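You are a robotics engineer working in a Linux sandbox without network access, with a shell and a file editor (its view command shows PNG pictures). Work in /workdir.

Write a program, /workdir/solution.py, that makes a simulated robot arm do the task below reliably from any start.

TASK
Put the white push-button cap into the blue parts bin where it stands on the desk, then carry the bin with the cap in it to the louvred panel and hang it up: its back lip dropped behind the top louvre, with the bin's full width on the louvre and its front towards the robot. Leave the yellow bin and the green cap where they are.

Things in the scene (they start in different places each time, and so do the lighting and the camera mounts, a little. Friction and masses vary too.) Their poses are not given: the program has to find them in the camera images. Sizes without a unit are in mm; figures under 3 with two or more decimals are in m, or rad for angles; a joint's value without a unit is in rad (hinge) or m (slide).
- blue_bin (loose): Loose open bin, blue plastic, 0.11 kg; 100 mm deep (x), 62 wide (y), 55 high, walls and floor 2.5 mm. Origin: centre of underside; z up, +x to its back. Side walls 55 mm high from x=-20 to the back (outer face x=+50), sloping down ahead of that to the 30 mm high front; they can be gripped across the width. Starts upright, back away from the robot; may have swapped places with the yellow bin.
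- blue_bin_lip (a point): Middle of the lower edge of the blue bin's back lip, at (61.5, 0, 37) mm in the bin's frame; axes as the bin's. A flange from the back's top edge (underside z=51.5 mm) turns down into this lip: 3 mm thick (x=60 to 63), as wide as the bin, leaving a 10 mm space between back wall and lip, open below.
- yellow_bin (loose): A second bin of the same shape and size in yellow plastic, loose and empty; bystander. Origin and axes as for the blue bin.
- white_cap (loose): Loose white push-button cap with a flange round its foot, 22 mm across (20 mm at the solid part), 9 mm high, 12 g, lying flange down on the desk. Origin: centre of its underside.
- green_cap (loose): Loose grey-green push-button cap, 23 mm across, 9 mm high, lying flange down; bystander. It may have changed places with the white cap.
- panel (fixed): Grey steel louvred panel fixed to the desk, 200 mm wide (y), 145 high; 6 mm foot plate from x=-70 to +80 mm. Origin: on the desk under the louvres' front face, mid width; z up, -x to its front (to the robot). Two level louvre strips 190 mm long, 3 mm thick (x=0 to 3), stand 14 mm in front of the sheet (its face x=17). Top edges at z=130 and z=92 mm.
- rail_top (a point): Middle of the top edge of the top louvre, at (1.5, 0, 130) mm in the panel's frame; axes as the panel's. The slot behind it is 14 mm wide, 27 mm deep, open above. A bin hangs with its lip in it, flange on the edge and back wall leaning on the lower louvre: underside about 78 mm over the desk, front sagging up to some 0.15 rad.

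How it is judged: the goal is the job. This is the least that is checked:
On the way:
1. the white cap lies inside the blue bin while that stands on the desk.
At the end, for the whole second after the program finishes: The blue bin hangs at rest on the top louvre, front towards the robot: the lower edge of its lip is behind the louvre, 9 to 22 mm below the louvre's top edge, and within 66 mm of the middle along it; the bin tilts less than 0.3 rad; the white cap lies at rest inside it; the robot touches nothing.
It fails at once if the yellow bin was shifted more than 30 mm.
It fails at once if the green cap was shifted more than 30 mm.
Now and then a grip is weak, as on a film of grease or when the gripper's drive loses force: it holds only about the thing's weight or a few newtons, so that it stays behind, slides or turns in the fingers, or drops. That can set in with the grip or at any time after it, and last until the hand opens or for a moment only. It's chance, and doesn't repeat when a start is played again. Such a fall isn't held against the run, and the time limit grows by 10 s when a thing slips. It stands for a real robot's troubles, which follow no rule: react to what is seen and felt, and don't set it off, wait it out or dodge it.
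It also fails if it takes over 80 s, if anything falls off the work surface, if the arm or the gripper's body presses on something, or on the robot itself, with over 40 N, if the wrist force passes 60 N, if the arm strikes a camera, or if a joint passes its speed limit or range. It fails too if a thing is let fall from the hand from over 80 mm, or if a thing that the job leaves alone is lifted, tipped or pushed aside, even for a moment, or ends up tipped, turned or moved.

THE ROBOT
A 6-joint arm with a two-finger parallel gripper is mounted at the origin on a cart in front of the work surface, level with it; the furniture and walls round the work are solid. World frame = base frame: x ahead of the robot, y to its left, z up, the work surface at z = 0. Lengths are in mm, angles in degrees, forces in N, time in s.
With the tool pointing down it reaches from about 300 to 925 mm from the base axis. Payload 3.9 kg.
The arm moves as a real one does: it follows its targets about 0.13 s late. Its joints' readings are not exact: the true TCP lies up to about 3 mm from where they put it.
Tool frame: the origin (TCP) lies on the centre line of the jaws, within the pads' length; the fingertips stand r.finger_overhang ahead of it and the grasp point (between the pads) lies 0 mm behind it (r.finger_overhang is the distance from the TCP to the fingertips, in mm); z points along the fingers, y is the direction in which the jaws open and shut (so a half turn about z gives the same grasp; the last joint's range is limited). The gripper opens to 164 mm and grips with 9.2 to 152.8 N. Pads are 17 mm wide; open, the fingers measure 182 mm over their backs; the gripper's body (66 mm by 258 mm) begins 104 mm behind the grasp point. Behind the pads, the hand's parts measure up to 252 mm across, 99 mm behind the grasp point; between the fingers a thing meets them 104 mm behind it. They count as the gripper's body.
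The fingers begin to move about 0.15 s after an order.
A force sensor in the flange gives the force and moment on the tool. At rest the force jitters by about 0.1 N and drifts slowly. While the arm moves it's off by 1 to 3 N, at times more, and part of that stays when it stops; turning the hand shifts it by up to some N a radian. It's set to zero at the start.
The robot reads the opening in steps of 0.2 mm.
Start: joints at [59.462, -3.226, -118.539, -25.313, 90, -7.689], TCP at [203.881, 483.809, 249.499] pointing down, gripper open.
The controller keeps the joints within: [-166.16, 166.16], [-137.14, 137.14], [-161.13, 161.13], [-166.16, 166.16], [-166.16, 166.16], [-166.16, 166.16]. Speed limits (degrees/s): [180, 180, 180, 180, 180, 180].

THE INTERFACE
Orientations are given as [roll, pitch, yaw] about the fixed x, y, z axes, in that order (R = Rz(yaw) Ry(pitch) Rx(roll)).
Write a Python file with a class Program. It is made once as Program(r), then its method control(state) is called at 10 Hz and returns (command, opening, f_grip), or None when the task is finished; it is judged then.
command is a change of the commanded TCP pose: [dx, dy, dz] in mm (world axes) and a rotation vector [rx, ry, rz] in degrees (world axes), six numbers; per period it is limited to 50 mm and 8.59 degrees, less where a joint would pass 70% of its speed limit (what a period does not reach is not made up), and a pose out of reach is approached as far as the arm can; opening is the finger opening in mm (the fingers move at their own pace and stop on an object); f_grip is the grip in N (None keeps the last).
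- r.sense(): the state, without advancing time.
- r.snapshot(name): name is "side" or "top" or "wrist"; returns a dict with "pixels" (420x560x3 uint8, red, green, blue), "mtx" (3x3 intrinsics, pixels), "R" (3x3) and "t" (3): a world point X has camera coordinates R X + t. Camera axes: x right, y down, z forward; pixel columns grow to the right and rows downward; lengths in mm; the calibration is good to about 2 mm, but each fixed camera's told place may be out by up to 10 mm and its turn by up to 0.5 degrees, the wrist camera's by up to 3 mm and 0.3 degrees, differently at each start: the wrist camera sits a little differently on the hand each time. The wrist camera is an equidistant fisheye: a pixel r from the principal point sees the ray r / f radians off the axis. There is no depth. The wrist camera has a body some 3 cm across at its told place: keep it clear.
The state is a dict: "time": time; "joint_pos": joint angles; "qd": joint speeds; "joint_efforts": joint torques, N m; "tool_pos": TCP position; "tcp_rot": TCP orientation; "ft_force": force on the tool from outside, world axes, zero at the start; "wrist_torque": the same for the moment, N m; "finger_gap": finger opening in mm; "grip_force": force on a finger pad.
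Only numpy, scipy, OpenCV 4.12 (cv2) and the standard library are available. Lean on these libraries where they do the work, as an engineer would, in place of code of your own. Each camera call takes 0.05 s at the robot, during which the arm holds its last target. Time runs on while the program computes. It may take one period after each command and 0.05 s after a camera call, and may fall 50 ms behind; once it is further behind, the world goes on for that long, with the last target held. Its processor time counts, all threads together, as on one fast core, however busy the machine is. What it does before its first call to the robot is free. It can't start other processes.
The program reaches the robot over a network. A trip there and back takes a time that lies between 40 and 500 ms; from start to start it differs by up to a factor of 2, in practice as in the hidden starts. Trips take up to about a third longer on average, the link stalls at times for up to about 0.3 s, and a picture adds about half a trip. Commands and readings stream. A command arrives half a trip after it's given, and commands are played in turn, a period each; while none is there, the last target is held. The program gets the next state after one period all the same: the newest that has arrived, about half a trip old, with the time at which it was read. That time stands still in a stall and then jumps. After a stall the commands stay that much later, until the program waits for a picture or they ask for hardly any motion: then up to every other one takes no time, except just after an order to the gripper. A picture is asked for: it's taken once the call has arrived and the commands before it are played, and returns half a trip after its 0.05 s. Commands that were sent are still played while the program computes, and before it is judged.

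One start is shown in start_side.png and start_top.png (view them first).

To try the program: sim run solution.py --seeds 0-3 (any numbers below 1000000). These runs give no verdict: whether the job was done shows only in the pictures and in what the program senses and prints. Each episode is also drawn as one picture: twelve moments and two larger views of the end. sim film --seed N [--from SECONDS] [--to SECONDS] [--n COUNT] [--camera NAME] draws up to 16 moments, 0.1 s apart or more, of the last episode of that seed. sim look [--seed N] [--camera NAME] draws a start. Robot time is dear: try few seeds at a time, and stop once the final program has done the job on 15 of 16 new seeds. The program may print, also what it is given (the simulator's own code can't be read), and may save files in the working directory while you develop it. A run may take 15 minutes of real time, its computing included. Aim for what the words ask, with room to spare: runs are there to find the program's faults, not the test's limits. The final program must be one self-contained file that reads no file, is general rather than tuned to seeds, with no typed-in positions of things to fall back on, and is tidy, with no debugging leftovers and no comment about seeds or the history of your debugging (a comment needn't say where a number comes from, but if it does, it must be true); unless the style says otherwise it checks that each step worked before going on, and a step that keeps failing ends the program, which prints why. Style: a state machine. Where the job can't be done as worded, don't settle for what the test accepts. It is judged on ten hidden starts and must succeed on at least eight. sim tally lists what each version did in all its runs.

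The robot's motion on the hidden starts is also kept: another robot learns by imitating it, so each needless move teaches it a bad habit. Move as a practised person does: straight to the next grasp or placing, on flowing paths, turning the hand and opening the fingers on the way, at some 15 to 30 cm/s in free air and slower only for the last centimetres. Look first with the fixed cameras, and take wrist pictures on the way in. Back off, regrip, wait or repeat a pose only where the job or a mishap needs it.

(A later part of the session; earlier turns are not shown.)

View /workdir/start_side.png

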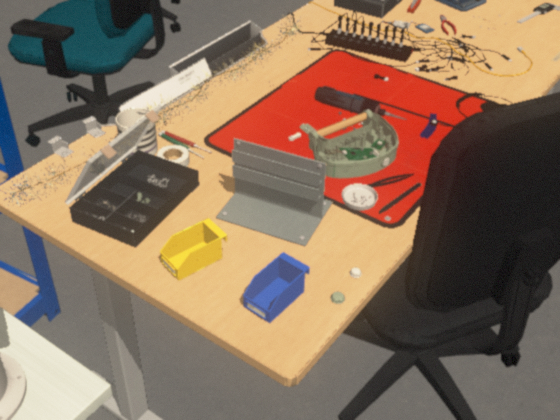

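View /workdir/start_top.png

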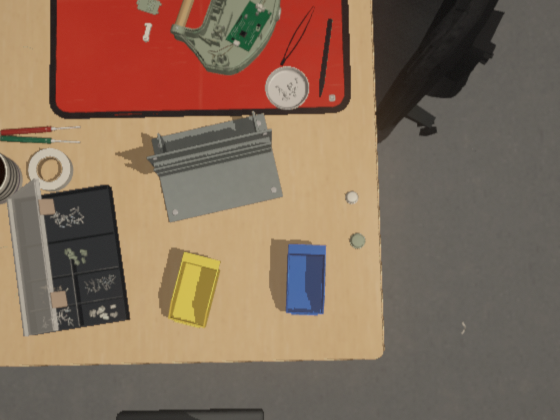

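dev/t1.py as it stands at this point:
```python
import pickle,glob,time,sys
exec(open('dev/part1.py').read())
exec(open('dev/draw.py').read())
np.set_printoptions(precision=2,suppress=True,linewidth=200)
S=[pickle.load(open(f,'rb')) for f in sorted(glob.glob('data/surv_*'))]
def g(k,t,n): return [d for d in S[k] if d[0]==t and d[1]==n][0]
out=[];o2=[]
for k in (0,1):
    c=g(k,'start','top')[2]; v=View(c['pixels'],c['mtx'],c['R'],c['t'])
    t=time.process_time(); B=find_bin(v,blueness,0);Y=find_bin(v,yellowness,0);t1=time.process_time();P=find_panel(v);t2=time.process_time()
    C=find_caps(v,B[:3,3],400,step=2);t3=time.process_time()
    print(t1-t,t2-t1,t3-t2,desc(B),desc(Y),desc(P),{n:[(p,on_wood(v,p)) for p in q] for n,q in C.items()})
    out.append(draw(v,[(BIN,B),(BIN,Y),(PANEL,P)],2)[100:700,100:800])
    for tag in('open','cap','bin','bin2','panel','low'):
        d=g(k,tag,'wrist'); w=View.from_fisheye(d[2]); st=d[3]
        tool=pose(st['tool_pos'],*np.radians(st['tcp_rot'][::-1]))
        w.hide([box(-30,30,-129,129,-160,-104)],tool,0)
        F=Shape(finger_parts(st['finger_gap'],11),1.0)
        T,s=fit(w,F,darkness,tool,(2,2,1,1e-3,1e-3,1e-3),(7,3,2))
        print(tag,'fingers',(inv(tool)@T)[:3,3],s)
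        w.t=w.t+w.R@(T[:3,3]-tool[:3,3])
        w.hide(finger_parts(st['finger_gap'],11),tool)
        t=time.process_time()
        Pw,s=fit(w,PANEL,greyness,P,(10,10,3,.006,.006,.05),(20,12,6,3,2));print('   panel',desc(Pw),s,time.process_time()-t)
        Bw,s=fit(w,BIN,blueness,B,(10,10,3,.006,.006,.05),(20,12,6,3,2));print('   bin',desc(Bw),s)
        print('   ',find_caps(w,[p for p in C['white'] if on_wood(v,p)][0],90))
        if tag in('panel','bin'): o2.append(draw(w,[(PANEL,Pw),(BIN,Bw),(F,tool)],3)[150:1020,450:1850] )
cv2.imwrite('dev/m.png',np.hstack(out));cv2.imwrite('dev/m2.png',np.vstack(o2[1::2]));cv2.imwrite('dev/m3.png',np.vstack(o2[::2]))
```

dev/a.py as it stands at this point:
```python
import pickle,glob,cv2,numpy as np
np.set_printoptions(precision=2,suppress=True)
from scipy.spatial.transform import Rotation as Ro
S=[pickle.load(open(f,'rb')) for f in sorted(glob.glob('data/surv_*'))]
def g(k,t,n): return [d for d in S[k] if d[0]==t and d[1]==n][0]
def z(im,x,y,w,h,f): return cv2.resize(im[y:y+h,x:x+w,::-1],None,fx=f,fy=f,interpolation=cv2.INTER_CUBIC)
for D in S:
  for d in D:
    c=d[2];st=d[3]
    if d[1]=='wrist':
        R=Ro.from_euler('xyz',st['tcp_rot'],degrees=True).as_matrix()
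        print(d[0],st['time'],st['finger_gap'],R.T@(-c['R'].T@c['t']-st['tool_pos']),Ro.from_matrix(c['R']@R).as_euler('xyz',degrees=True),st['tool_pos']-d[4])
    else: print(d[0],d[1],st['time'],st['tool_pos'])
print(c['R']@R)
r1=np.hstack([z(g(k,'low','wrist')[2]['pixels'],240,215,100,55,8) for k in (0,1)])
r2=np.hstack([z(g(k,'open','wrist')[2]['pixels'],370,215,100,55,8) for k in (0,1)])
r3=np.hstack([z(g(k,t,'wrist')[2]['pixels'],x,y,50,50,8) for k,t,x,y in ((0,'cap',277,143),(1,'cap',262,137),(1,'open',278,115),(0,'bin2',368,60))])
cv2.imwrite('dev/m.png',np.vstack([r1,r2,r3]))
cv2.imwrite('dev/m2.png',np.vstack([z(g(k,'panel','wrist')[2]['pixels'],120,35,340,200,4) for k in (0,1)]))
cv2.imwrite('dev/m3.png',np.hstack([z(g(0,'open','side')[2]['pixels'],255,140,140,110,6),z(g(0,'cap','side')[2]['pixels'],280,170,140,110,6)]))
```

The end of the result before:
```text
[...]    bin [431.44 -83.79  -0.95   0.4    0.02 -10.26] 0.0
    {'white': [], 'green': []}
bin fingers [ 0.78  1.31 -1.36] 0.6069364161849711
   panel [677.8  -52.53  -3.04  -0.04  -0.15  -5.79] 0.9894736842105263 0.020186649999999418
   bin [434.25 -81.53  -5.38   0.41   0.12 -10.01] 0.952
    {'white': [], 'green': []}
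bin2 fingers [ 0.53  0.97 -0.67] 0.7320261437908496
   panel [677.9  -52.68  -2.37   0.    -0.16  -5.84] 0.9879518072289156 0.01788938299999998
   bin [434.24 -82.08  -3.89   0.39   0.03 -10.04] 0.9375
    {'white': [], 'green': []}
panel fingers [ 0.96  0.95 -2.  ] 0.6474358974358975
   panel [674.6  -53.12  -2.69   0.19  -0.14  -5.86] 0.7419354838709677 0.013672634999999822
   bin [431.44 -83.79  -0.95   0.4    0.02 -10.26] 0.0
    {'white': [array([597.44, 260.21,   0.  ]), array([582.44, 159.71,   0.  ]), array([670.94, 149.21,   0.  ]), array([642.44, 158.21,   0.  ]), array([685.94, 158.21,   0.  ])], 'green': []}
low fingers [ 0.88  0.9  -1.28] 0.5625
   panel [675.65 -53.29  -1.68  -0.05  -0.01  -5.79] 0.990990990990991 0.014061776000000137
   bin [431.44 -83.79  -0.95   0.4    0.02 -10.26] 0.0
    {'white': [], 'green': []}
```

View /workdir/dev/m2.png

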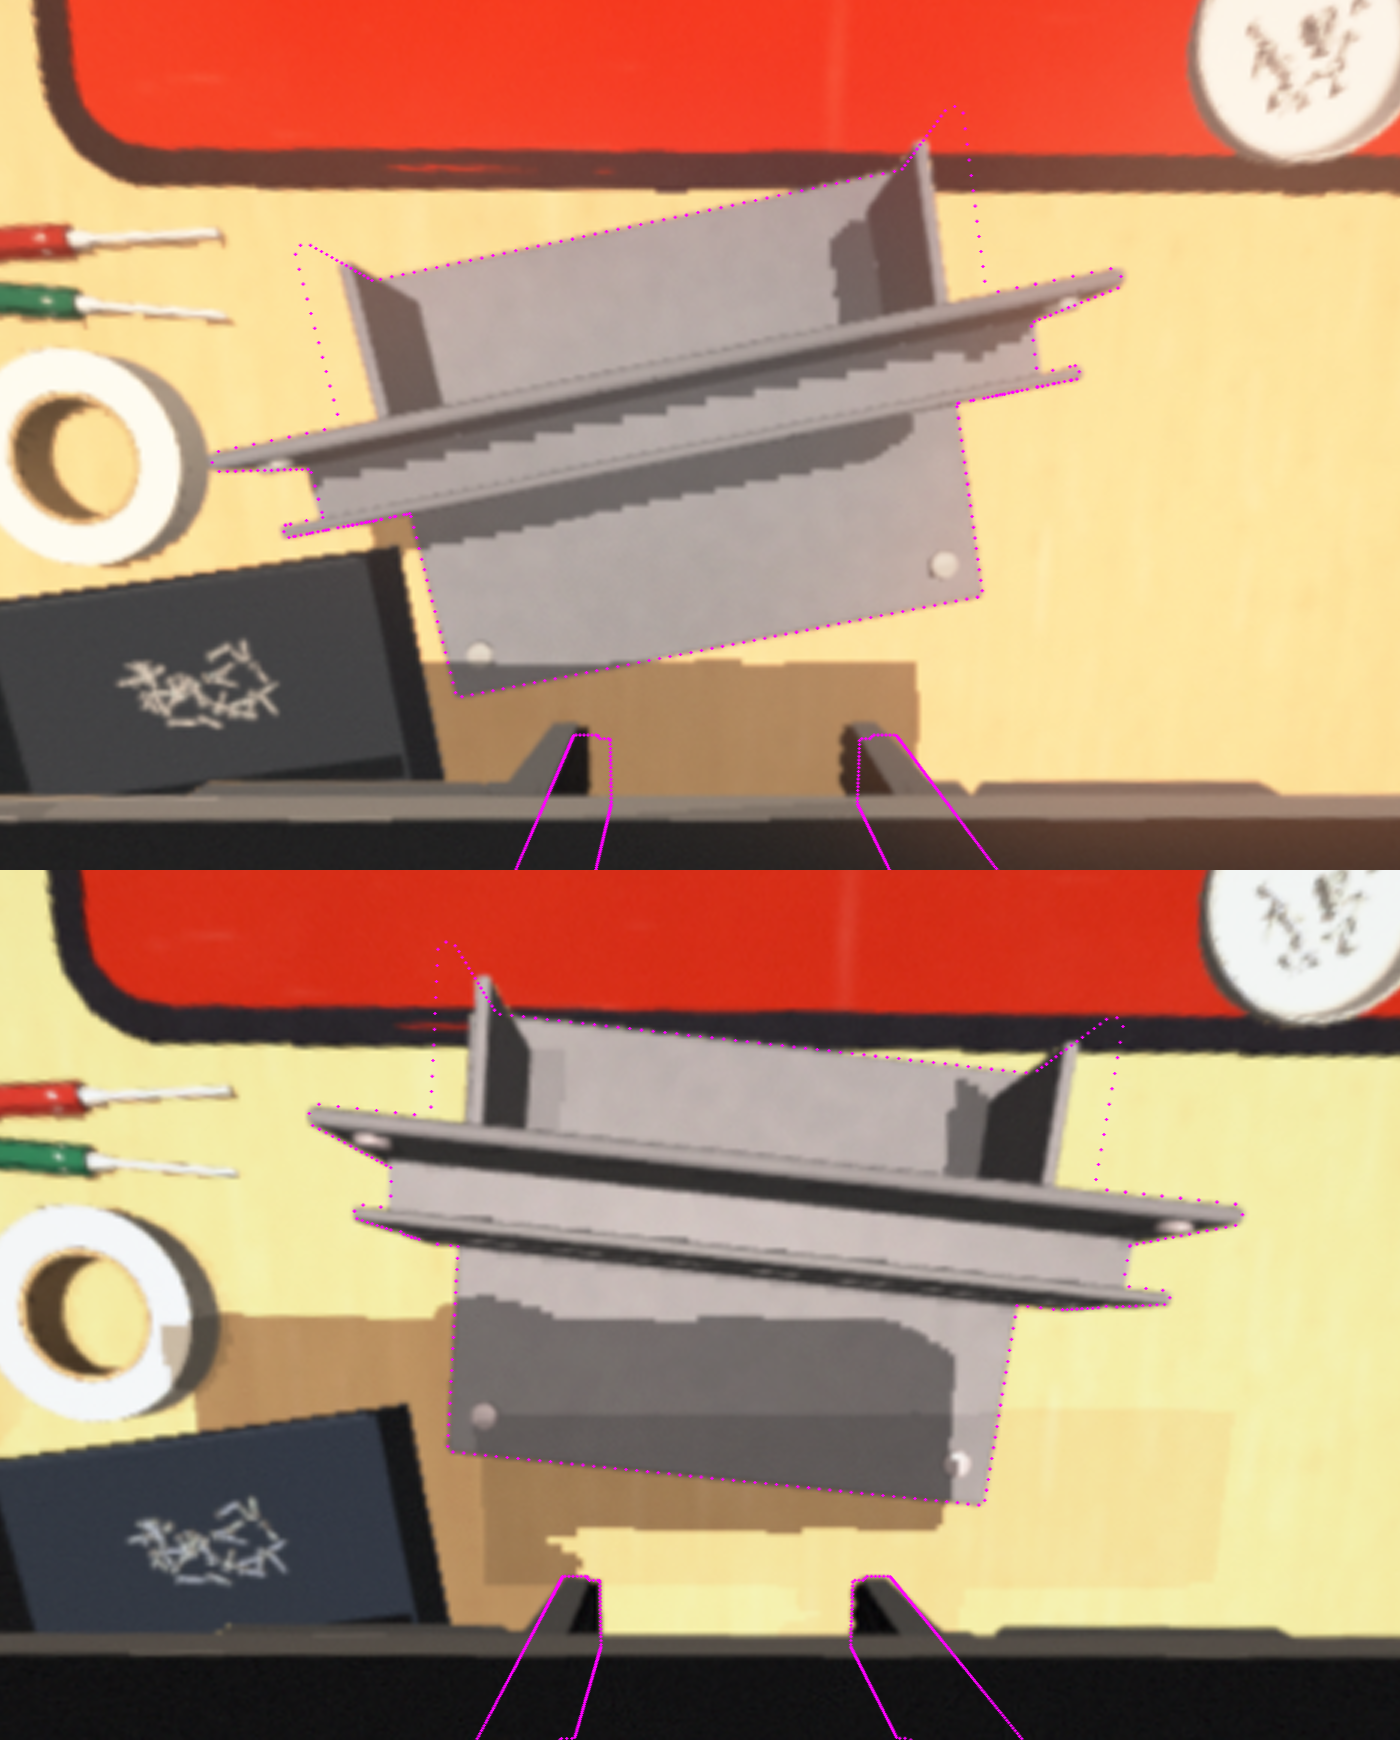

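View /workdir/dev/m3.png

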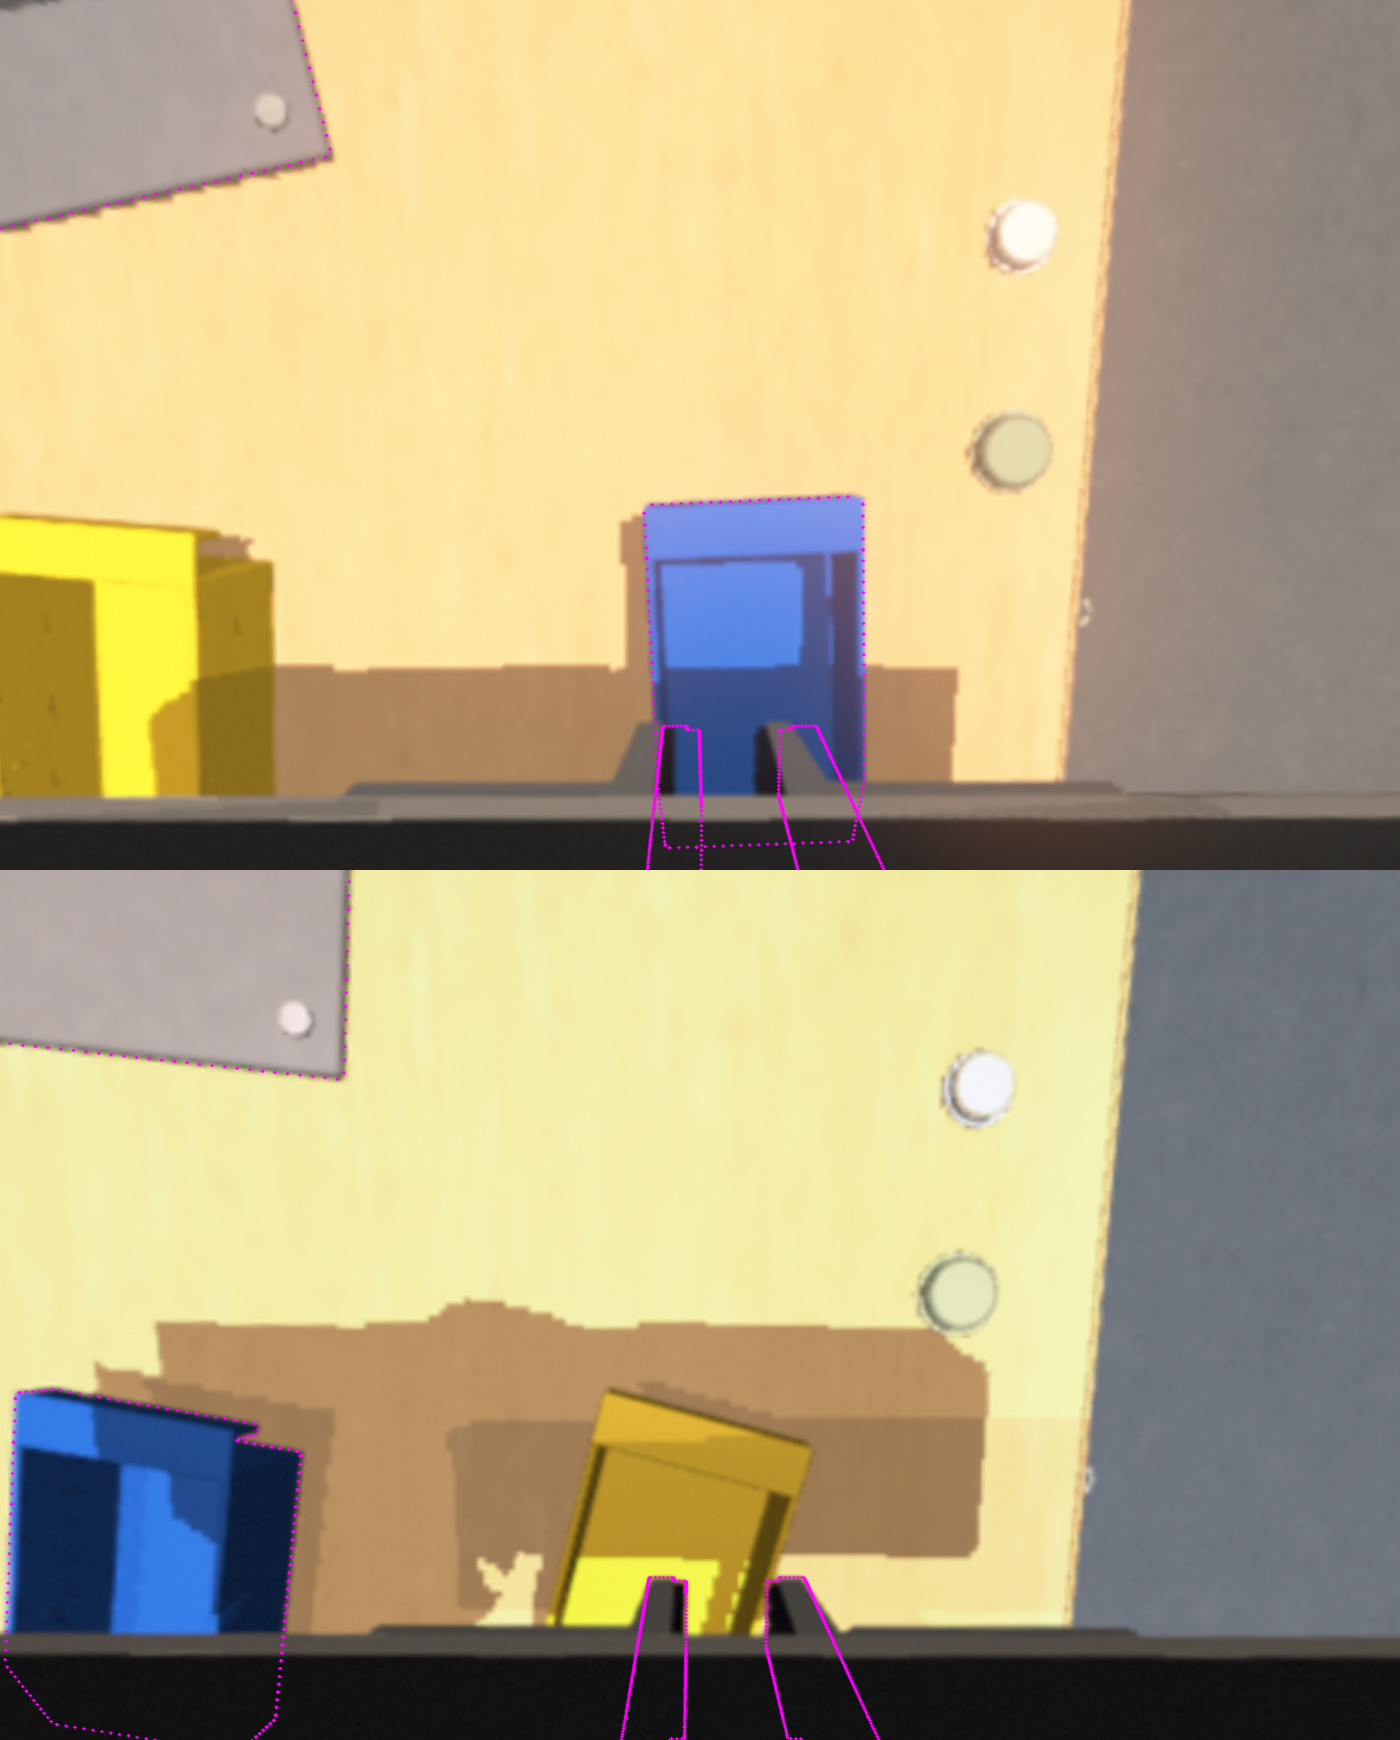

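```bash
cd /workdir; cat > dev/a.py <<'E'
import pickle,glob,time,sys
exec(open('dev/part1.py').read())
S=[pickle.load(open(f,'rb')) for f in sorted(glob.glob('data/surv_*'))]
c=S[1][0][2]; im=c['pixels']
print(im[195,345],im[195,330],im[231,344],im[231,330])
cv2.imwrite('dev/m.png',cv2.resize(im[170:250,310:390,::-1],None,fx=8,fy=8,interpolation=cv2.INTER_NEAREST))
v=View(c['pixels'],c['mtx'],c['R'],c['t']);print(v.to_plane(np.array([[345,195.]]),6))
g,rgb,free=v.plan(v.to_plane(np.array([[345,195.]]),6)[0],18,6,3)
print(whiteness(rgb).round(2))
E
python3 dev/a.py
for s in $(seq 10 49); do sim look --seed $s --camera top | awk -v s=$s '{print "cp "$2" data/top_"s".png"}' | sh; done; ls data | wc -l
```

View /workdir/dev/m.png

```text
[187 190 197] [187 191 147] [173 175 148] [187 190 146]
[[ 588.86501326 -346.42378215    6.        ]]
[[5.14 5.14 5.15 5.15 5.15 5.14 5.14 5.14 5.15 5.14 5.14 5.14 5.13]
 [5.15 5.15 5.15 5.15 5.15 5.15 5.15 5.15 5.14 5.14 5.14 5.13 5.13]
 [5.15 5.16 5.16 5.16 5.15 5.14 5.13 5.14 5.14 5.14 5.14 5.14 5.14]
 [5.15 5.15 5.15 5.14 5.14 5.21 5.12 5.14 5.09 5.14 5.14 5.14 5.13]
 [5.12 5.12 5.13 5.14 5.2  5.3  5.33 5.33 5.28 5.16 5.13 5.11 5.1 ]
 [5.13 5.13 5.15 5.24 5.3  5.33 5.33 5.33 5.33 5.24 5.13 5.12 5.11]
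 [5.13 5.13 5.09 5.17 5.28 5.33 5.33 5.33 5.33 5.26 5.1  5.11 5.11]
 [5.12 5.12 5.08 5.14 5.27 5.33 5.33 5.33 5.33 5.23 5.04 5.1  5.1 ]
 [5.11 5.12 5.12 5.1  5.11 5.3  5.33 5.33 5.29 5.09 5.09 5.1  5.11]
 [5.12 5.11 5.12 5.1  5.1  5.03 5.13 5.11 5.01 5.06 5.08 5.11 5.11]
 [5.13 5.13 5.13 5.13 5.09 4.94 4.97 4.98 5.04 5.11 5.12 5.12 5.12]
 [5.14 5.14 5.14 5.15 5.15 5.14 5.15 5.15 5.13 5.12 5.12 5.13 5.12]
 [5.12 5.12 5.12 5.11 5.13 5.13 5.14 5.14 5.13 5.13 5.13 5.13 5.12]]
44
```

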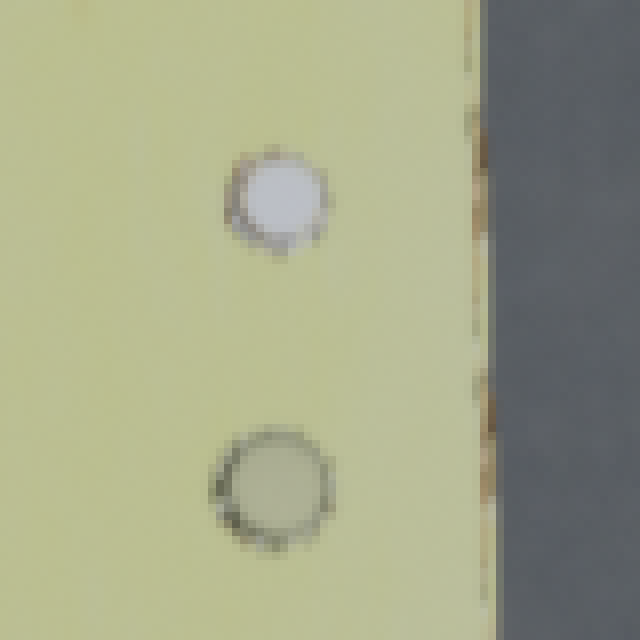

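```bash
cd /workdir; python3 -c "
import cv2,numpy as np
I=[cv2.imread(f'data/top_{i}.png')[70:350,70:400] for i in range(10,50)]
I=[cv2.resize(i,(247,210),interpolation=cv2.INTER_AREA) for i in I]
cv2.imwrite('dev/m.png',np.vstack([np.hstack(I[k:k+8]) for k in range(0,40,8)]))"
```

View /workdir/dev/m.png

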